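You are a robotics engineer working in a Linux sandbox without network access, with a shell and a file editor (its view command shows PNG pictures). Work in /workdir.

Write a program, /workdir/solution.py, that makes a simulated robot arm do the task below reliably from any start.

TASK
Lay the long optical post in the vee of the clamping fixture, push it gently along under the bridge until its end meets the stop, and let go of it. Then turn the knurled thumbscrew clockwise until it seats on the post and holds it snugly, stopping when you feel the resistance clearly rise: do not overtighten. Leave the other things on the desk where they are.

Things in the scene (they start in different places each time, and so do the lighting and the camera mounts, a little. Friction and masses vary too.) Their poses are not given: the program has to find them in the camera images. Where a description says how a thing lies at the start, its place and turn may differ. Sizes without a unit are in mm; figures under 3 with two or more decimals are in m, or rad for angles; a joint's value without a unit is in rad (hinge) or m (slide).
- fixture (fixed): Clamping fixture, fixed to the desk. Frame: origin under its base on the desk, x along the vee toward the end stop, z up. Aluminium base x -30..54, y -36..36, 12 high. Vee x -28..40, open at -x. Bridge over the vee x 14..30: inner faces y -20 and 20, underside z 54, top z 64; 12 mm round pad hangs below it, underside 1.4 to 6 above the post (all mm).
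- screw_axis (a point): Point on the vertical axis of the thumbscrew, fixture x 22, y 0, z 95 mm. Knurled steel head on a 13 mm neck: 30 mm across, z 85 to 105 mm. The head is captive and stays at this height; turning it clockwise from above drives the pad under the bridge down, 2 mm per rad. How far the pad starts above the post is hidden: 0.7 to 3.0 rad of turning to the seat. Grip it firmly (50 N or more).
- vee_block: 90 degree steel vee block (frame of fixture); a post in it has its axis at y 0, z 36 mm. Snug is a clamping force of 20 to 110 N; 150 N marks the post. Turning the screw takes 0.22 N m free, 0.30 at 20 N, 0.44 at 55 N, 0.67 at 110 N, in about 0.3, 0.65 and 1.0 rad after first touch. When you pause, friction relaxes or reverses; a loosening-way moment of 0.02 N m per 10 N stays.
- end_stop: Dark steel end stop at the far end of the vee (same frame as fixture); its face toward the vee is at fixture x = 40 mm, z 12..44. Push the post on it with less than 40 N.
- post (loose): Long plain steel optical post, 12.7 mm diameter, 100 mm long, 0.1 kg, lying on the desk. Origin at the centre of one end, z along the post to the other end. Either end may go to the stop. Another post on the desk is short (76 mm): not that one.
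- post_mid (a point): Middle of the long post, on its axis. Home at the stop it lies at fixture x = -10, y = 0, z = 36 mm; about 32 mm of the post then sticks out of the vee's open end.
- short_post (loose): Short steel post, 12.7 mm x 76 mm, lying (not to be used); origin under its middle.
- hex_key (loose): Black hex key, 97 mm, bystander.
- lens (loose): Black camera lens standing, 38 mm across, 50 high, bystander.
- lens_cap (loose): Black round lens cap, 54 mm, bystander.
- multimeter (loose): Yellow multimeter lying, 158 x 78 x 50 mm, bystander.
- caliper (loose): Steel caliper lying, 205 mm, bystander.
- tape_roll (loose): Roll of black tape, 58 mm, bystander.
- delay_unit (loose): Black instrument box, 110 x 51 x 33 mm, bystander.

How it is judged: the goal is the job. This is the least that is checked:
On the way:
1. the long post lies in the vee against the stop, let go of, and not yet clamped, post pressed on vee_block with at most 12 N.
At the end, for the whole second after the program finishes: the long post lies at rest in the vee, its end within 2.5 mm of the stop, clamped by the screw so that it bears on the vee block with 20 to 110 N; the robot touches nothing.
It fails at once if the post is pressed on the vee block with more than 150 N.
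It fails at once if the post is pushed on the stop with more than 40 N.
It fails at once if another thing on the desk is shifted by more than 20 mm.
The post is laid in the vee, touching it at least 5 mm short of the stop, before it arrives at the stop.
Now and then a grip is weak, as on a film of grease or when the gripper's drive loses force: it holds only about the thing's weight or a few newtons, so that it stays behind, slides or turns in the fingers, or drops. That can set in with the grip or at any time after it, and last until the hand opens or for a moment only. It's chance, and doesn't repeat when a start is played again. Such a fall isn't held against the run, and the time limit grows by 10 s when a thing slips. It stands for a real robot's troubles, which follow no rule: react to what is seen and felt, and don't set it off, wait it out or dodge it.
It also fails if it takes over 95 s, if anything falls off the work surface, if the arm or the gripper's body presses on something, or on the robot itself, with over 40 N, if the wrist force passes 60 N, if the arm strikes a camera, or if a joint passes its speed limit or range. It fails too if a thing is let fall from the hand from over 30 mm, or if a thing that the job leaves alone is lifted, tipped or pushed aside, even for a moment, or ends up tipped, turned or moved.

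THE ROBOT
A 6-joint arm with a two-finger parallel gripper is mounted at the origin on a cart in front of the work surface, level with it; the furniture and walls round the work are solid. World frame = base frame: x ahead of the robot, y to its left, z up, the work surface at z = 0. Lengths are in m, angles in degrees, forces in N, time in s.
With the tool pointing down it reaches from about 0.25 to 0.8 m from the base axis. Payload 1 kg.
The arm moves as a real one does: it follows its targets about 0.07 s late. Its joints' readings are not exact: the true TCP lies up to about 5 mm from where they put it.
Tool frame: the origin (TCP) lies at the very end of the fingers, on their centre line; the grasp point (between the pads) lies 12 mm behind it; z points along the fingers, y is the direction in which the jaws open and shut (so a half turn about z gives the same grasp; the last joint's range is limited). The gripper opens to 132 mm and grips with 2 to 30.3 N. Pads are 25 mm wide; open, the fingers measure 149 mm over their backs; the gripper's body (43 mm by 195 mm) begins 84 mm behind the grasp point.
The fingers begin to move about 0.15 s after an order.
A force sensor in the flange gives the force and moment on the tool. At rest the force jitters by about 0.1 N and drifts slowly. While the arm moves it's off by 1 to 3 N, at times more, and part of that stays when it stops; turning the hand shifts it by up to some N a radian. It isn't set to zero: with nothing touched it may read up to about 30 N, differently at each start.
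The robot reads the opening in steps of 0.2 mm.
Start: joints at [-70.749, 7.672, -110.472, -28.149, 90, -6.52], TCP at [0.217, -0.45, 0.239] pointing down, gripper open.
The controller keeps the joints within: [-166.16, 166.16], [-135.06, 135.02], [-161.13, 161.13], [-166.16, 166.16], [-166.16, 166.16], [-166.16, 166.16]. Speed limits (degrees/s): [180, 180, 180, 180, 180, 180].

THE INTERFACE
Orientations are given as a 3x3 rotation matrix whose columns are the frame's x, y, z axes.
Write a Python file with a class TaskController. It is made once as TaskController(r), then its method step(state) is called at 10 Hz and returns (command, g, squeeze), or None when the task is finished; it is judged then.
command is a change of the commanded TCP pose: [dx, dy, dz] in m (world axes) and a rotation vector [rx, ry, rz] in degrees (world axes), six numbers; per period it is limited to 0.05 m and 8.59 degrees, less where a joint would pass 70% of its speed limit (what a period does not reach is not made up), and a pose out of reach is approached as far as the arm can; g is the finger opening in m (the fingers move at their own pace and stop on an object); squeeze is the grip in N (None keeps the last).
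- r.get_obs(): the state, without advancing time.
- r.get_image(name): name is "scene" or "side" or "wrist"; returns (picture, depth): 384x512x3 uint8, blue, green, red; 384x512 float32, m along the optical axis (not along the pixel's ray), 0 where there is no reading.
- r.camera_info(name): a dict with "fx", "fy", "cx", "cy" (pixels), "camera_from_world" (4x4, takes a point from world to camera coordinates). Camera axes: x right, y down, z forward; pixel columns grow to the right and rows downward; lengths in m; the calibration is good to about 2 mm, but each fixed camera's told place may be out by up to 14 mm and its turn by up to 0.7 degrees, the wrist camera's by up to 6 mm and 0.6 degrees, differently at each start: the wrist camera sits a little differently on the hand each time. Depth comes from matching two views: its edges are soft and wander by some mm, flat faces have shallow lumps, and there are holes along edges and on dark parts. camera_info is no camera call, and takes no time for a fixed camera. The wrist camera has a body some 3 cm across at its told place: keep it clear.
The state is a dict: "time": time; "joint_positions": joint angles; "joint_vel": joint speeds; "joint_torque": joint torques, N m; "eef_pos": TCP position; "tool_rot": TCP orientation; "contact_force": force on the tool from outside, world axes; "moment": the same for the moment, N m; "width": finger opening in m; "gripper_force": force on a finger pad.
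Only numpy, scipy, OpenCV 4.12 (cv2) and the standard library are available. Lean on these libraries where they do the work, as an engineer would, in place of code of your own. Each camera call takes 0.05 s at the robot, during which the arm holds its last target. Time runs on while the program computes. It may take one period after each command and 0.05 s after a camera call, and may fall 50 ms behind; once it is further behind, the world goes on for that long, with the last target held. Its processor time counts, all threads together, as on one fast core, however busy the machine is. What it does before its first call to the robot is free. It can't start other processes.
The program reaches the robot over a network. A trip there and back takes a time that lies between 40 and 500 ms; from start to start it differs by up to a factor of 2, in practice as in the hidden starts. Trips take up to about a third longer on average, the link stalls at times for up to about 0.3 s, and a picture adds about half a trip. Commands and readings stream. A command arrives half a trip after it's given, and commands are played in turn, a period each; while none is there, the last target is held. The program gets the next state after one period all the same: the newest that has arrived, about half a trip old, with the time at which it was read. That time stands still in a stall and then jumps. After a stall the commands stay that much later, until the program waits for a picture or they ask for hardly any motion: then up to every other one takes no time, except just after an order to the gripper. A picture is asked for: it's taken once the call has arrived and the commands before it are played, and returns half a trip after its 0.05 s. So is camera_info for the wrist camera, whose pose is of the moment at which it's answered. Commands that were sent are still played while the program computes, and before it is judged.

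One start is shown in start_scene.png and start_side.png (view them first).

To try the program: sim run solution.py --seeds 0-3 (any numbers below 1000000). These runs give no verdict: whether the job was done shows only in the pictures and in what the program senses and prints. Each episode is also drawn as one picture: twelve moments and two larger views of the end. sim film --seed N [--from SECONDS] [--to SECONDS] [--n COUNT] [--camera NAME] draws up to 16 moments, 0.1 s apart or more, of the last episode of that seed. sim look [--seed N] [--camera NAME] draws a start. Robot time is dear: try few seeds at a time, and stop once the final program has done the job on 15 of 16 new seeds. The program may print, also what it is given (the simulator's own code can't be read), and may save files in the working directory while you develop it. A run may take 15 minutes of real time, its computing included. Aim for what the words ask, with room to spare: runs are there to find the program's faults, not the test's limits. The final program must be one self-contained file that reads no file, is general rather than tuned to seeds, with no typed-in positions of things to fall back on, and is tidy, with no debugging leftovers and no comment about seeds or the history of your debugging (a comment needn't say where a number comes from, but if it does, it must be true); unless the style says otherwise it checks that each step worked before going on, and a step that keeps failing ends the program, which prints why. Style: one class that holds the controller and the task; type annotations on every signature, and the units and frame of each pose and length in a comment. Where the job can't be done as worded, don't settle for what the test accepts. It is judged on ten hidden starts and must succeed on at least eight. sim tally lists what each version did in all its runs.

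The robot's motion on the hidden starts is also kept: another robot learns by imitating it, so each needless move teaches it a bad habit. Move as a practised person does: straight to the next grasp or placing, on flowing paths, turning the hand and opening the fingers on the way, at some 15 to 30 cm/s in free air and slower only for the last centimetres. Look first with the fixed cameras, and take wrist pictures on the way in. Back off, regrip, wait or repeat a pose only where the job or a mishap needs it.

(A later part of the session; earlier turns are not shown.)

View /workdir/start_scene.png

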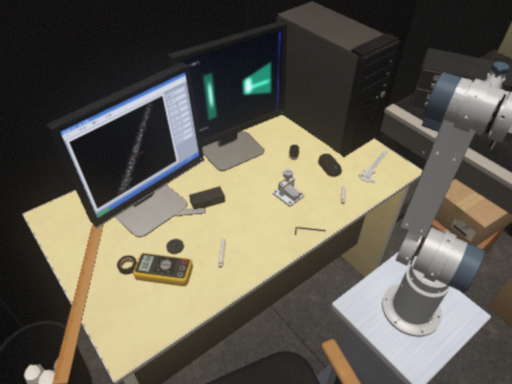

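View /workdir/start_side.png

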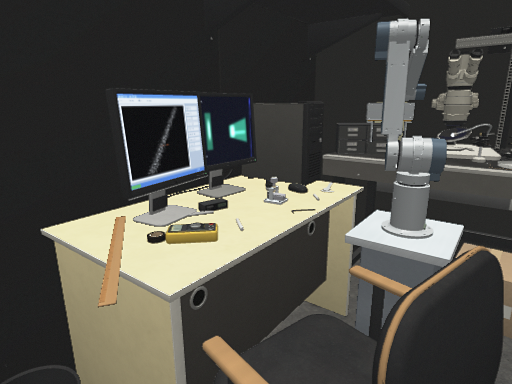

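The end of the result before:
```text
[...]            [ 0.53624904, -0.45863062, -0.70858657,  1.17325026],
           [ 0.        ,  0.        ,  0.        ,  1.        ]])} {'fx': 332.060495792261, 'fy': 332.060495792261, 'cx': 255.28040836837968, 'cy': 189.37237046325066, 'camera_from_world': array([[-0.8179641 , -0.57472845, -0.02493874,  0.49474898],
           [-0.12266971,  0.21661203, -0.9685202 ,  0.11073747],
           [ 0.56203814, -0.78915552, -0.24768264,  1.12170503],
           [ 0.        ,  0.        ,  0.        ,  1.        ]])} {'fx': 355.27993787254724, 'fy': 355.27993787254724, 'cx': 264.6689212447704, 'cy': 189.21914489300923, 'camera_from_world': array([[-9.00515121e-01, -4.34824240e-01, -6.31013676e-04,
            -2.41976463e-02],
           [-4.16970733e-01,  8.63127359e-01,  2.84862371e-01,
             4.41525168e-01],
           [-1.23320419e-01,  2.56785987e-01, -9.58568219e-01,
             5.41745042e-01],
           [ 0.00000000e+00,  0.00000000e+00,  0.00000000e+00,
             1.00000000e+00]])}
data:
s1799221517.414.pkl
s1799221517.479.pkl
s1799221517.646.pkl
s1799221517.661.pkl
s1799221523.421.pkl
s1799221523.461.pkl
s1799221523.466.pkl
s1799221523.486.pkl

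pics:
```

```bash
cd /workdir; cat > dev/v.py <<'E'
import pickle,glob,numpy as np,cv2
def ortho(im,ci,z=0.005,res=0.0015):
    xs=np.arange(0.95,0.1,-res); ys=np.arange(0.7,-0.6,-res)
    X,Y=np.meshgrid(xs,ys,indexing='ij')
    P=np.stack([X,Y,X*0+z,X*0+1],-1)@ci['camera_from_world'].T
    return cv2.remap(im,(P[...,0]/P[...,2]*ci['fx']+ci['cx']).astype('f'),(P[...,1]/P[...,2]*ci['fy']+ci['cy']).astype('f'),cv2.INTER_CUBIC)
if __name__=='__main__':
    o=[]
    for f in sorted(glob.glob('data/s*.pkl')):
        d=pickle.load(open(f,'rb'));(im,dp),ci=d['scene'];o.append(ortho(im,ci))
    cv2.imwrite('pics/o1.png',np.vstack([np.hstack(o[:2]),np.hstack(o[2:4])]))
    cv2.imwrite('pics/o2.png',np.vstack([np.hstack(o[4:6]),np.hstack(o[6:8])]))
    (im,dp),ci=d['scene']
    T=np.linalg.inv(ci['camera_from_world']);print(T)
    v,u=np.mgrid[:384,:512]
    P=np.stack([(u-ci['cx'])/ci['fx']*dp,(v-ci['cy'])/ci['fy']*dp,dp],-1)@T[:3,:3].T+T[:3,3]
    h=cv2.applyColorMap(np.clip((P[...,2]+.02)/.08*255,0,255).astype('u1'),cv2.COLORMAP_JET);h[dp==0]=0
    cv2.imwrite('pics/h.png',np.vstack([cv2.resize(np.hstack([im,h]),None,fx=1.8,fy=1.8),cv2.resize(np.hstack([d['wrist'][0][0],d['side'][0][0]]),None,fx=1.8,fy=1.8)]))
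    T=np.linalg.inv(d['wrist'][1]['camera_from_world']);st=d['st']
    print(st['tool_rot'].T@T[:3,:3],st['tool_rot'].T@(T[:3,3]-st['eef_pos']))
E
python3 dev/v.py
```

View /workdir/pics/o1.png

View /workdir/pics/o2.png

View /workdir/pics/h.png

```text
[[-0.66008745 -0.55375323  0.50758439 -0.16968095]
 [-0.75112867  0.47801034 -0.4553151   0.72681706]
 [ 0.00950162 -0.68180897 -0.73146856  1.07755143]
 [ 0.          0.          0.          1.        ]]
[[ 4.57484281e-05 -9.59242706e-01 -2.82583491e-01]
 [ 9.99999937e-01  1.43315466e-04 -3.24597483e-04]
 [ 3.51866353e-04 -2.82583459e-01  9.59242652e-01]] [ 0.07777992  0.02442619 -0.15611304]
```

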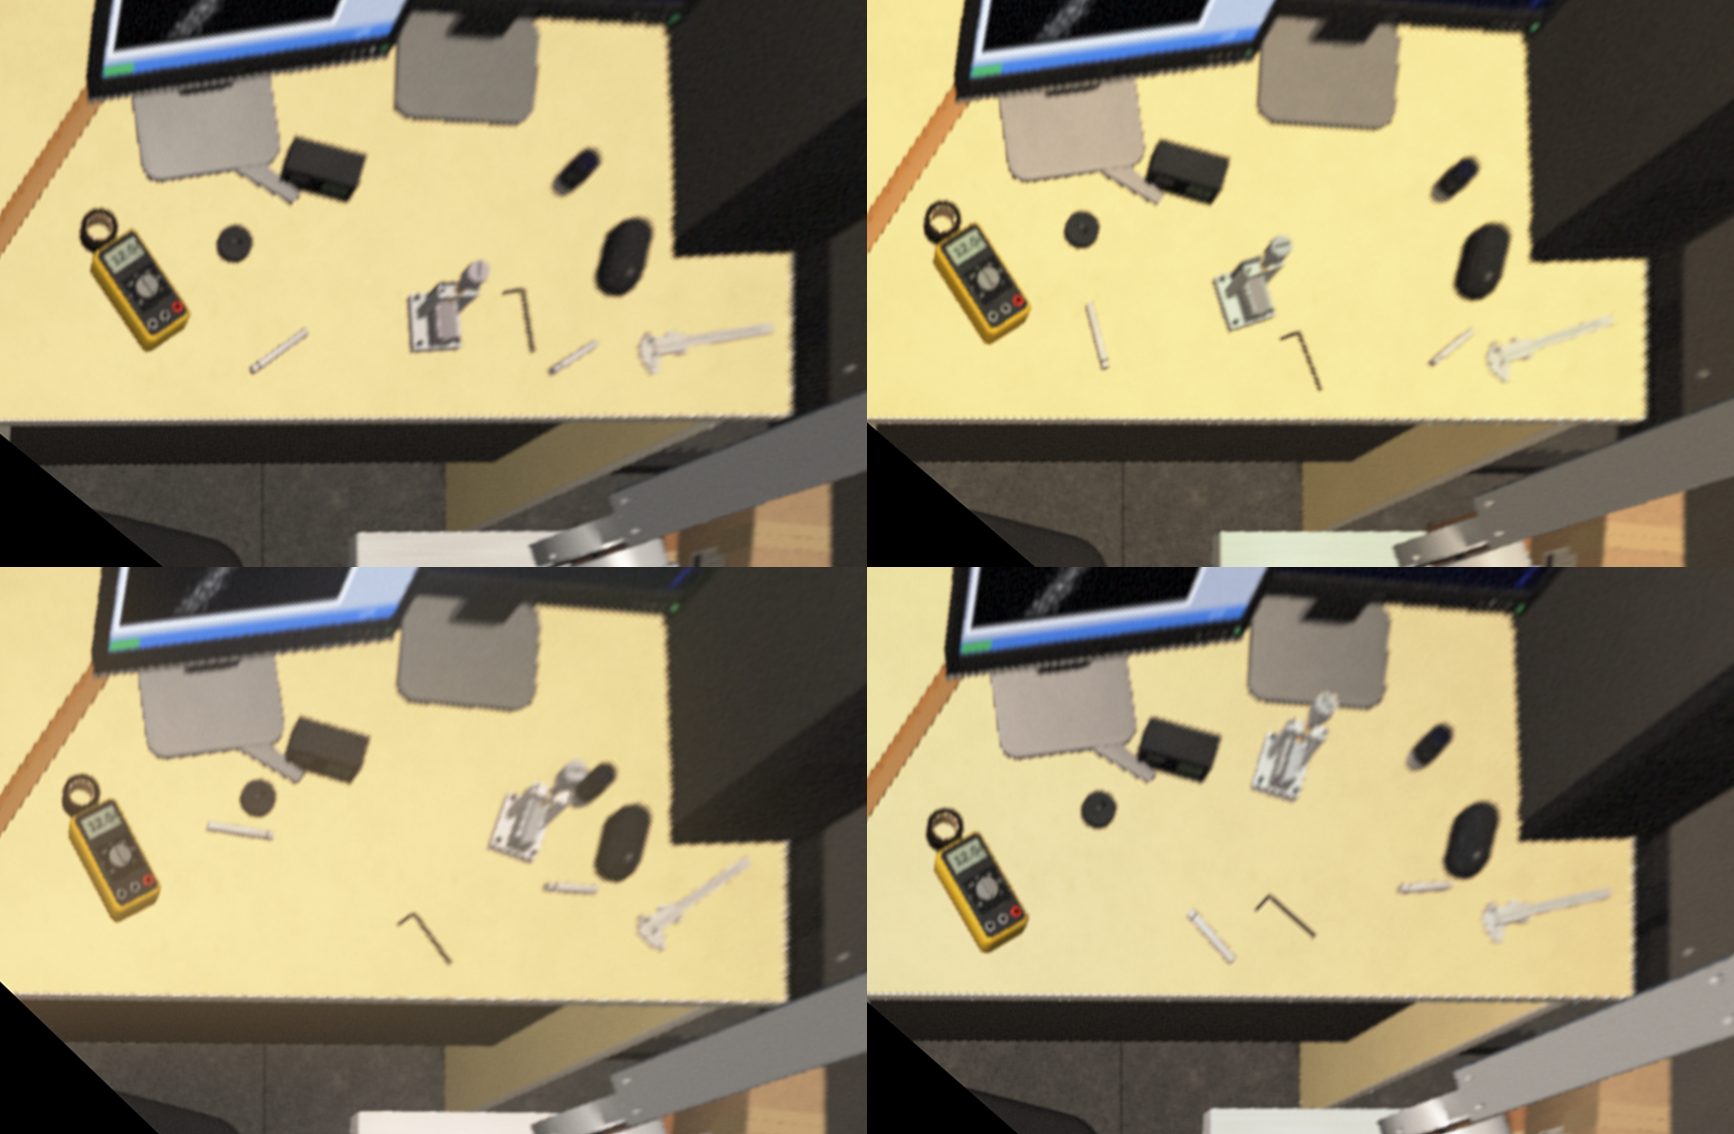

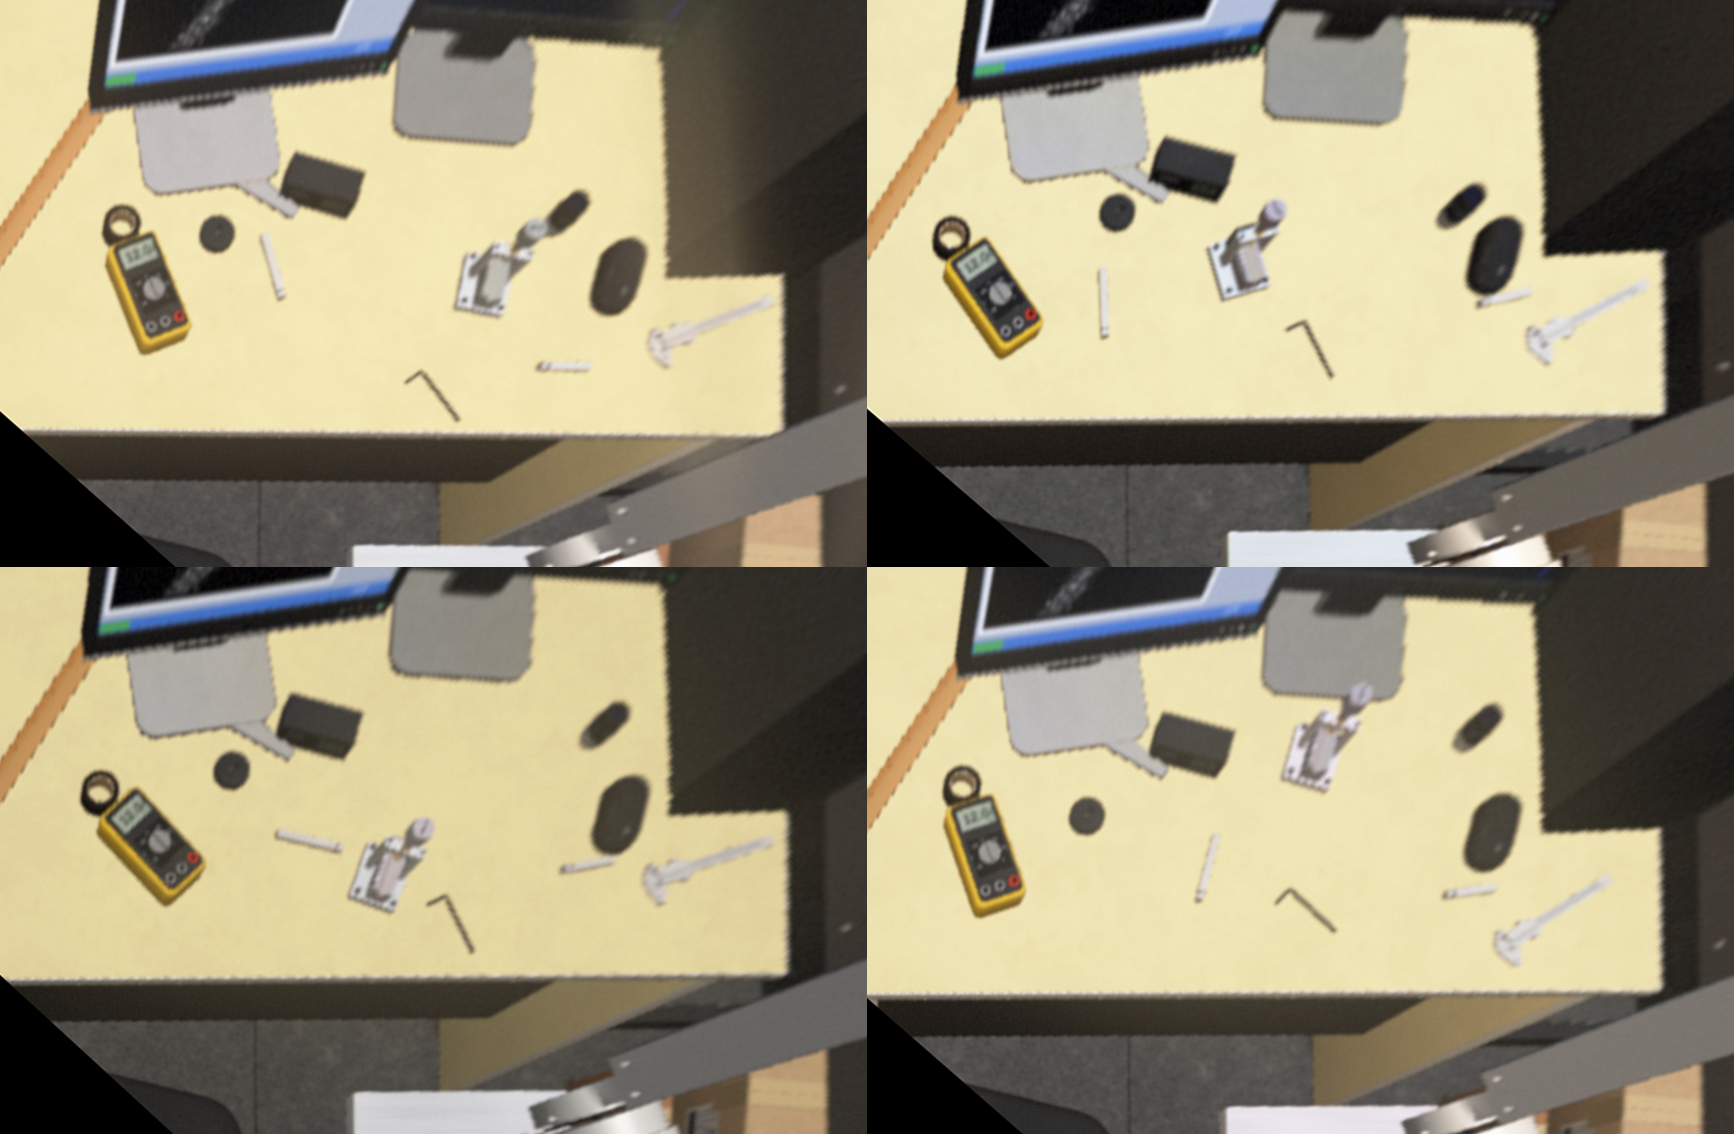

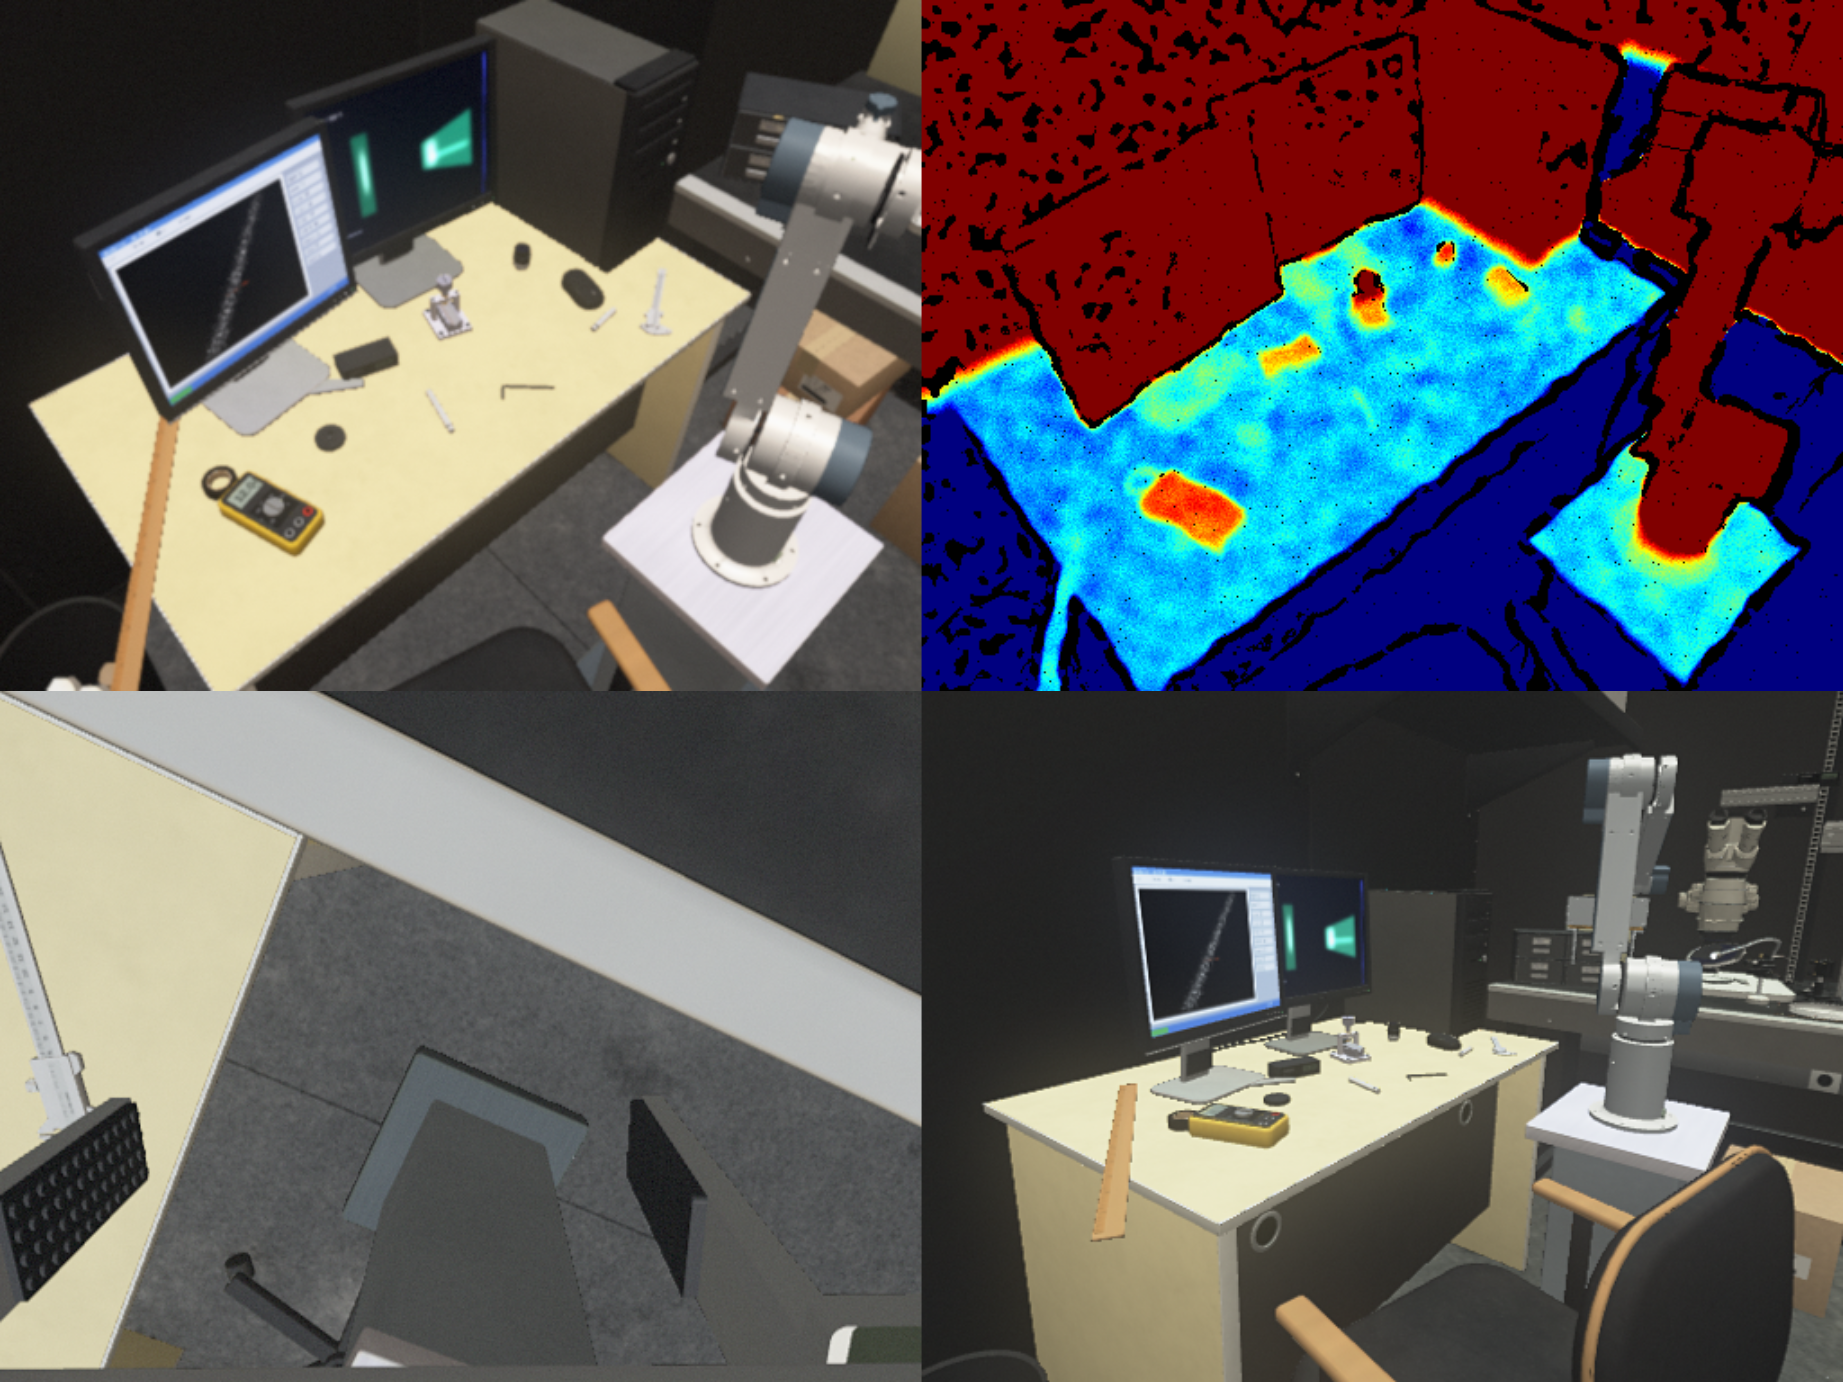

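```bash
cd /workdir; cat > dev/v2.py <<'E'
import pickle,glob,numpy as np,cv2
o=[];h=[]
for f in sorted(glob.glob('data/s*.pkl')):
    d=pickle.load(open(f,'rb'));(im,dp),ci=d['wrist'];o.append(im)
    x=cv2.applyColorMap(np.clip((dp-.08)/.15*255,0,255).astype('u1'),cv2.COLORMAP_JET);x[dp==0]=0;h.append(x)
cv2.imwrite('pics/w.png',np.vstack([np.hstack(o[:4]),np.hstack(h[:4]),np.hstack(o[4:]),np.hstack(h[4:])]))
# obstacles
o=[]
for f in sorted(glob.glob('data/s*.pkl'))[:2]:
    d=pickle.load(open(f,'rb'));H=np.zeros((220,300))-.05
    for n in ['scene','side']:
        (im,dp),ci=d[n];T=np.linalg.inv(ci['camera_from_world']);v,u=np.mgrid[:384,:512]
        P=(np.stack([(u-ci['cx'])/ci['fx']*dp,(v-ci['cy'])/ci['fy']*dp,dp],-1)@T[:3,:3].T+T[:3,3])[dp>0]
        i=((1.1-P[:,0])/.005).astype(int);j=((.75-P[:,1])/.005).astype(int);k=(i>=0)&(i<220)&(j>=0)&(j<300)&(P[:,2]<.6)
        np.maximum.at(H,(i[k],j[k]),P[k,2])
    x=cv2.resize(cv2.applyColorMap(np.clip((H+.05)/.5*255,0,255).astype('u1'),cv2.COLORMAP_JET),None,fx=3,fy=3,interpolation=0)
    for a in range(11): cv2.line(x,(0,a*60),(900,a*60),(255,255,255));cv2.putText(x,f'{1.1-a*.1:.1f}',(0,a*60),0,.4,(255,255,255))
    for a in range(15): cv2.putText(x,f'{.7-a*.1:.1f}',(30+a*60,650),0,.4,(255,255,255))
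    o.append(x)
cv2.imwrite('pics/obs.png',np.hstack(o))
E
python3 dev/v2.py
```

View /workdir/pics/w.png

View /workdir/pics/obs.png

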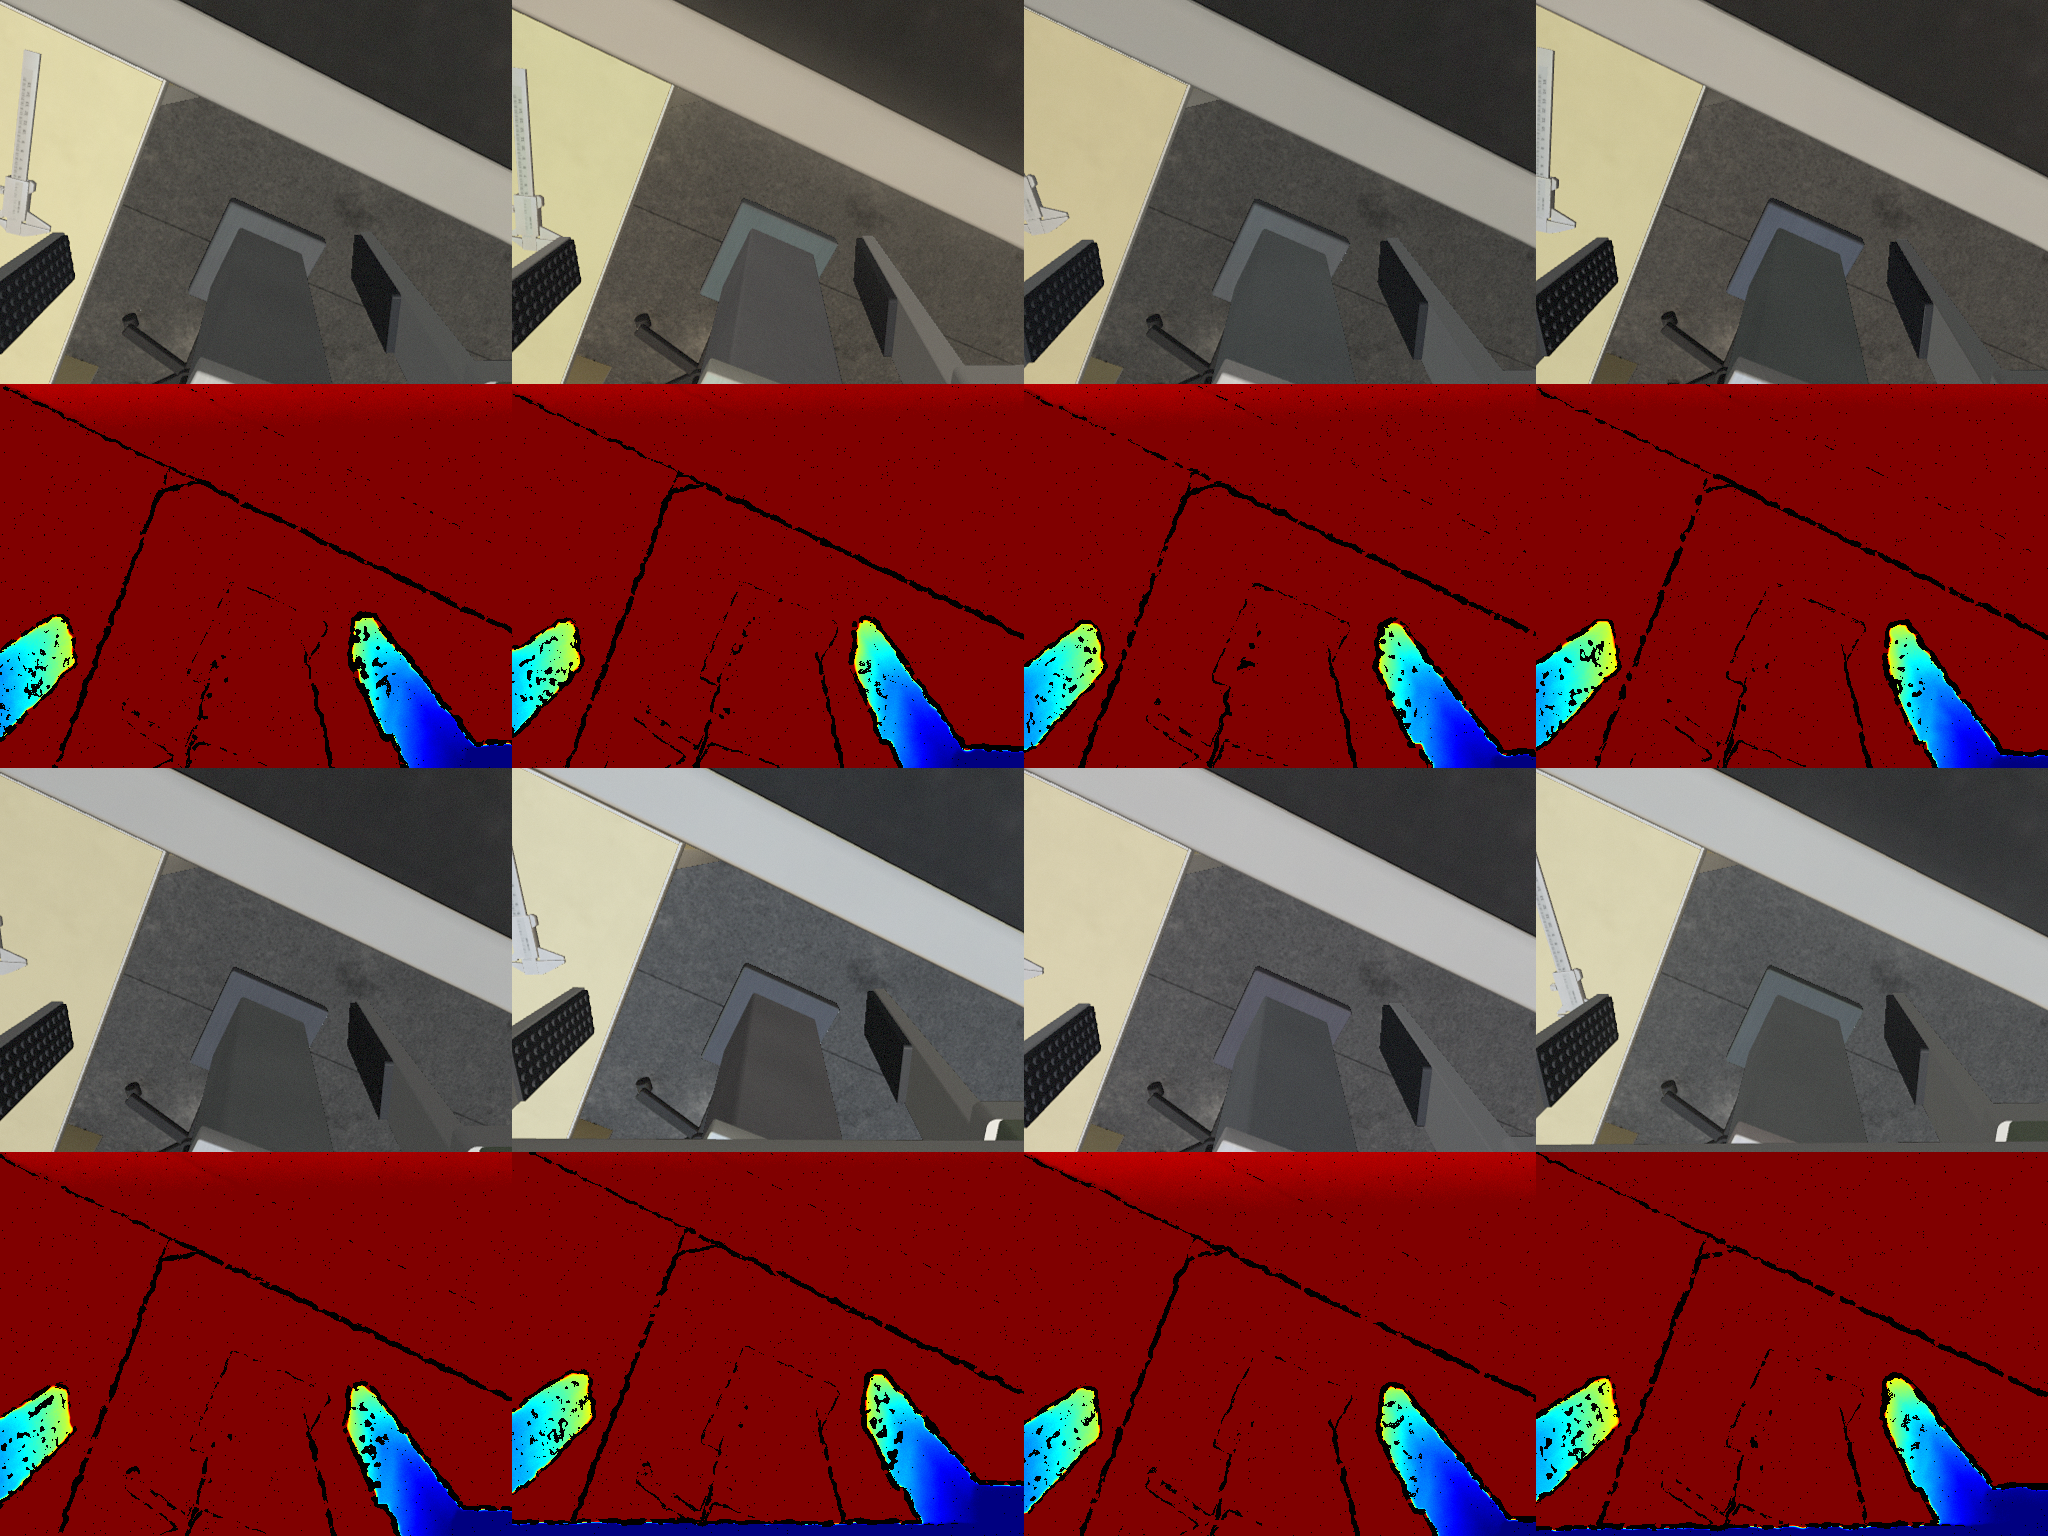

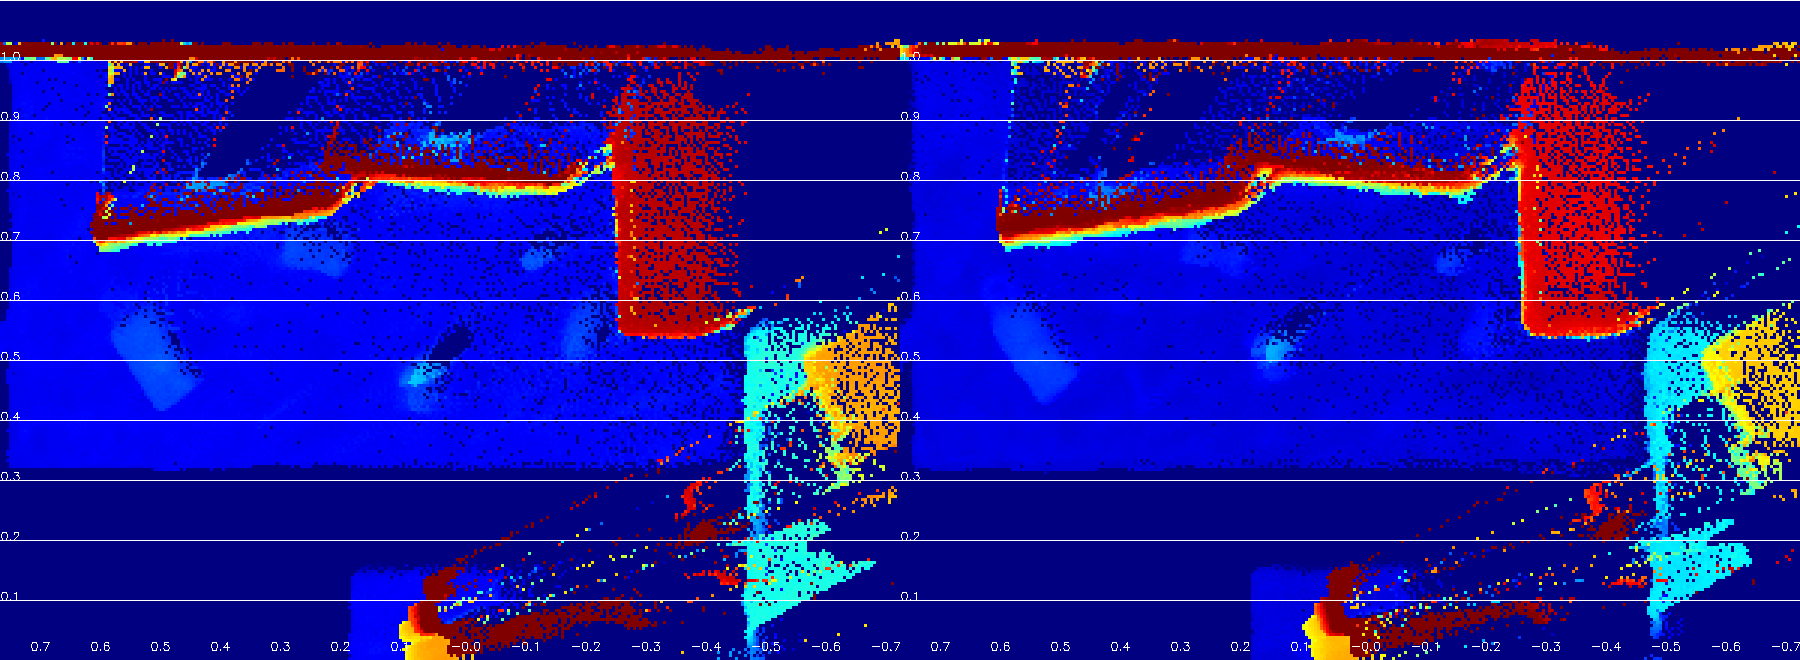

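```bash
cd /workdir; cat > dev/coarse.py <<'E'
import pickle,glob,numpy as np,cv2
from scipy import ndimage as ndi
def cloud(dp,ci):
    T=np.linalg.inv(ci['camera_from_world']);v,u=np.mgrid[:384,:512]
    return np.stack([(u-ci['cx'])/ci['fx']*dp,(v-ci['cy'])/ci['fy']*dp,dp],-1)@T[:3,:3].T+T[:3,3]
def coarse(im,dp,ci,dbg=None):
    P=cloud(dp,ci);r=np.hypot(P[...,0],P[...,1])
    near=(dp>0)&(r>.25)&(r<.8)&(P[...,0]>.25)
    flat=near&(abs(P[...,2])<.025)
    f=im.astype('f')+8; c=f[...,0]/(f[...,1]+f[...,2])*2
    c0=np.median(c[flat]); g0=np.median(f[...,1][flat])
    desk=flat&(abs(c-c0)<.04)
    A=np.c_[P[desk][::5,:2],np.ones(len(P[desk][::5]))];pl=np.linalg.lstsq(A,P[desk][::5,2],rcond=None)[0]
    H=P[...,2]-(P[...,:2]@pl[:2]+pl[2])
    res=.002;xs=np.arange(.25,.8,res);ys=np.arange(-.6,.7,res);X,Y=np.meshgrid(xs,ys,indexing='ij')
    Q=np.stack([X,Y,X*pl[0]+Y*pl[1]+pl[2]+.006,X*0+1],-1)@ci['camera_from_world'].T
    m=((Q[...,0]/Q[...,2]*ci['fx']+ci['cx']).astype('f'),(Q[...,1]/Q[...,2]*ci['fy']+ci['cy']).astype('f'))
    C=cv2.remap((c-c0)/(1-c0),*m,1);G=cv2.remap(f[...,1]/g0,*m,1)
    M=(C>.4)&(G>.55)
    L,n=ndi.label(M);posts=[]
    for i,s in enumerate(ndi.find_objects(L)):
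        k=L[s]==i+1
        if not 100<k.sum()<900: continue
        p=np.c_[X[s][k],Y[s][k]];mu=p.mean(0);w,V=np.linalg.eigh(np.cov(p.T));t=(p-mu)@V[:,1]
        if np.sqrt(12*w[0])<.025 and np.ptp(t)>.05: posts.append((mu,V[:,1],np.ptp(t),np.sqrt(12*w)))
    L,n=ndi.label(near&(H>.05));heads=[]
    for i,s in enumerate(ndi.find_objects(L)):
        k=L[s]==i+1
        if k.sum()<30: continue
        h=H[s][k];top=np.percentile(h,95);p=P[s][k][h>top-.02]
        heads.append((p.mean(0),top,k.sum(),p.std(0),np.median(f[s][k][:,1])/g0))
    if dbg is not None: dbg.append(np.hstack([np.clip(C*200,0,255),M*255])[::-1,::-1].astype('u1'))
    return pl,posts,heads,c0
if __name__=='__main__':
    np.set_printoptions(precision=3,suppress=True);o=[]
    for f in sorted(glob.glob('data/s*.pkl')):
        d=pickle.load(open(f,'rb'));(im,dp),ci=d['scene']
        pl,posts,heads,c0=coarse(im,dp,ci,o);print(pl,c0)
        for p in posts+[h for h in heads if h[1]<.15]:print('   ',*p)
    cv2.imwrite('pics/c.png',np.vstack(o[:6]))
E
python3 dev/coarse.py
```

View /workdir/pics/c.png

```text
[ 0.007 -0.005  0.006] 0.6987448
    [ 0.409 -0.152] [-0.538  0.843] 0.07607961525062237 [0.009 0.074]
    [0.42  0.286] [-0.588  0.809] 0.09998794284183872 [0.01  0.098]
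    [0.472 0.053 0.102] 0.10042632391170138 129 [0.009 0.008 0.007] 0.67099565
[ 0.003  0.006 -0.007] 0.67474747
    [0.448 0.354] [-0.967 -0.256] 0.09752318602956594 [0.008 0.095]
    [ 0.434 -0.182] [-0.638  0.77 ] 0.07247015729269163 [0.006 0.07 ]
    [0.514 0.13  0.09 ] 0.10226989451833614 157 [0.009 0.007 0.007] 0.73443985
[ 0.001  0.01  -0.012] 0.7090164
    [ 0.477 -0.167] [0.058 0.998] 0.07410742300872719 [0.01  0.071]
    [0.561 0.339] [0.147 0.989] 0.09760461369952018 [0.01  0.097]
    [ 0.581 -0.096  0.05 ] 0.07435287007441153 56 [0.006 0.016 0.006] 0.82051283
[ 0.006  0.01  -0.011] 0.73150104
    [ 0.283 -0.304] [-0.431  0.902] 0.1019803830554607 [0.005 0.106]
    [0.402 0.181] [-0.744 -0.668] 0.097819587909693 [0.012 0.096]
    [ 0.477 -0.142] [-0.08   0.997] 0.07440284205103004 [0.01  0.071]
    [ 0.545 -0.396  0.075] 0.09661207285911291 46 [0.003 0.013 0.007] 0.11453745
    [0.672 0.066 0.08 ] 0.09591000693155873 84 [0.008 0.008 0.007] 0.7797357
[ 0.002  0.    -0.002] 0.76891613
    [0.305 0.517] [0.009 1.   ] 0.3000237325948182 [0.005 0.304]
    [ 0.402 -0.149] [-0.001  1.   ] 0.07600472595371902 [0.012 0.073]
    [0.553 0.291] [-0.962 -0.274] 0.10082452176753146 [0.012 0.099]
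    [ 0.539 -0.031  0.092] 0.10052924288214642 115 [0.007 0.008 0.006] 0.75630254
[ 0.001 -0.005  0.004] 0.79837066
    [0.318 0.621] [-0.006  1.   ] 0.11599798584400617 [0.005 0.116]
    [0.496 0.346] [-1.    -0.031] 0.10013665677012477 [0.011 0.1  ]
    [ 0.502 -0.251] [-0.227  0.974] 0.07901004782338943 [0.012 0.076]
    [0.548 0.147 0.096] 0.09993963522784709 114 [0.008 0.006 0.006] 0.70416665
[0.009 0.003 0.009] 0.73568285
    [ 0.333 -0.387] [-0.02  1.  ] 0.15612666437334927 [0.005 0.161]
    [ 0.497 -0.172] [-0.21   0.978] 0.077391642848819 [0.012 0.077]
    [0.531 0.244] [0.221 0.975] 0.09955283524690348 [0.013 0.097]
    [0.486 0.131 0.109] 0.10267592746262719 151 [0.008 0.007 0.006] 0.8108108
[ 0.001 -0.001  0.006] 0.7759336
    [0.307 0.488] [-0.005  1.   ] 0.4400145082481931 [0.006 0.437]
    [0.496 0.192] [-0.965  0.264] 0.10051386626314665 [0.011 0.098]
    [ 0.461 -0.201] [-0.146  0.989] 0.07723066635633692 [0.011 0.073]
    [0.68  0.027 0.096] 0.09769079347584436 117 [0.01  0.009 0.007] 0.7319149
```

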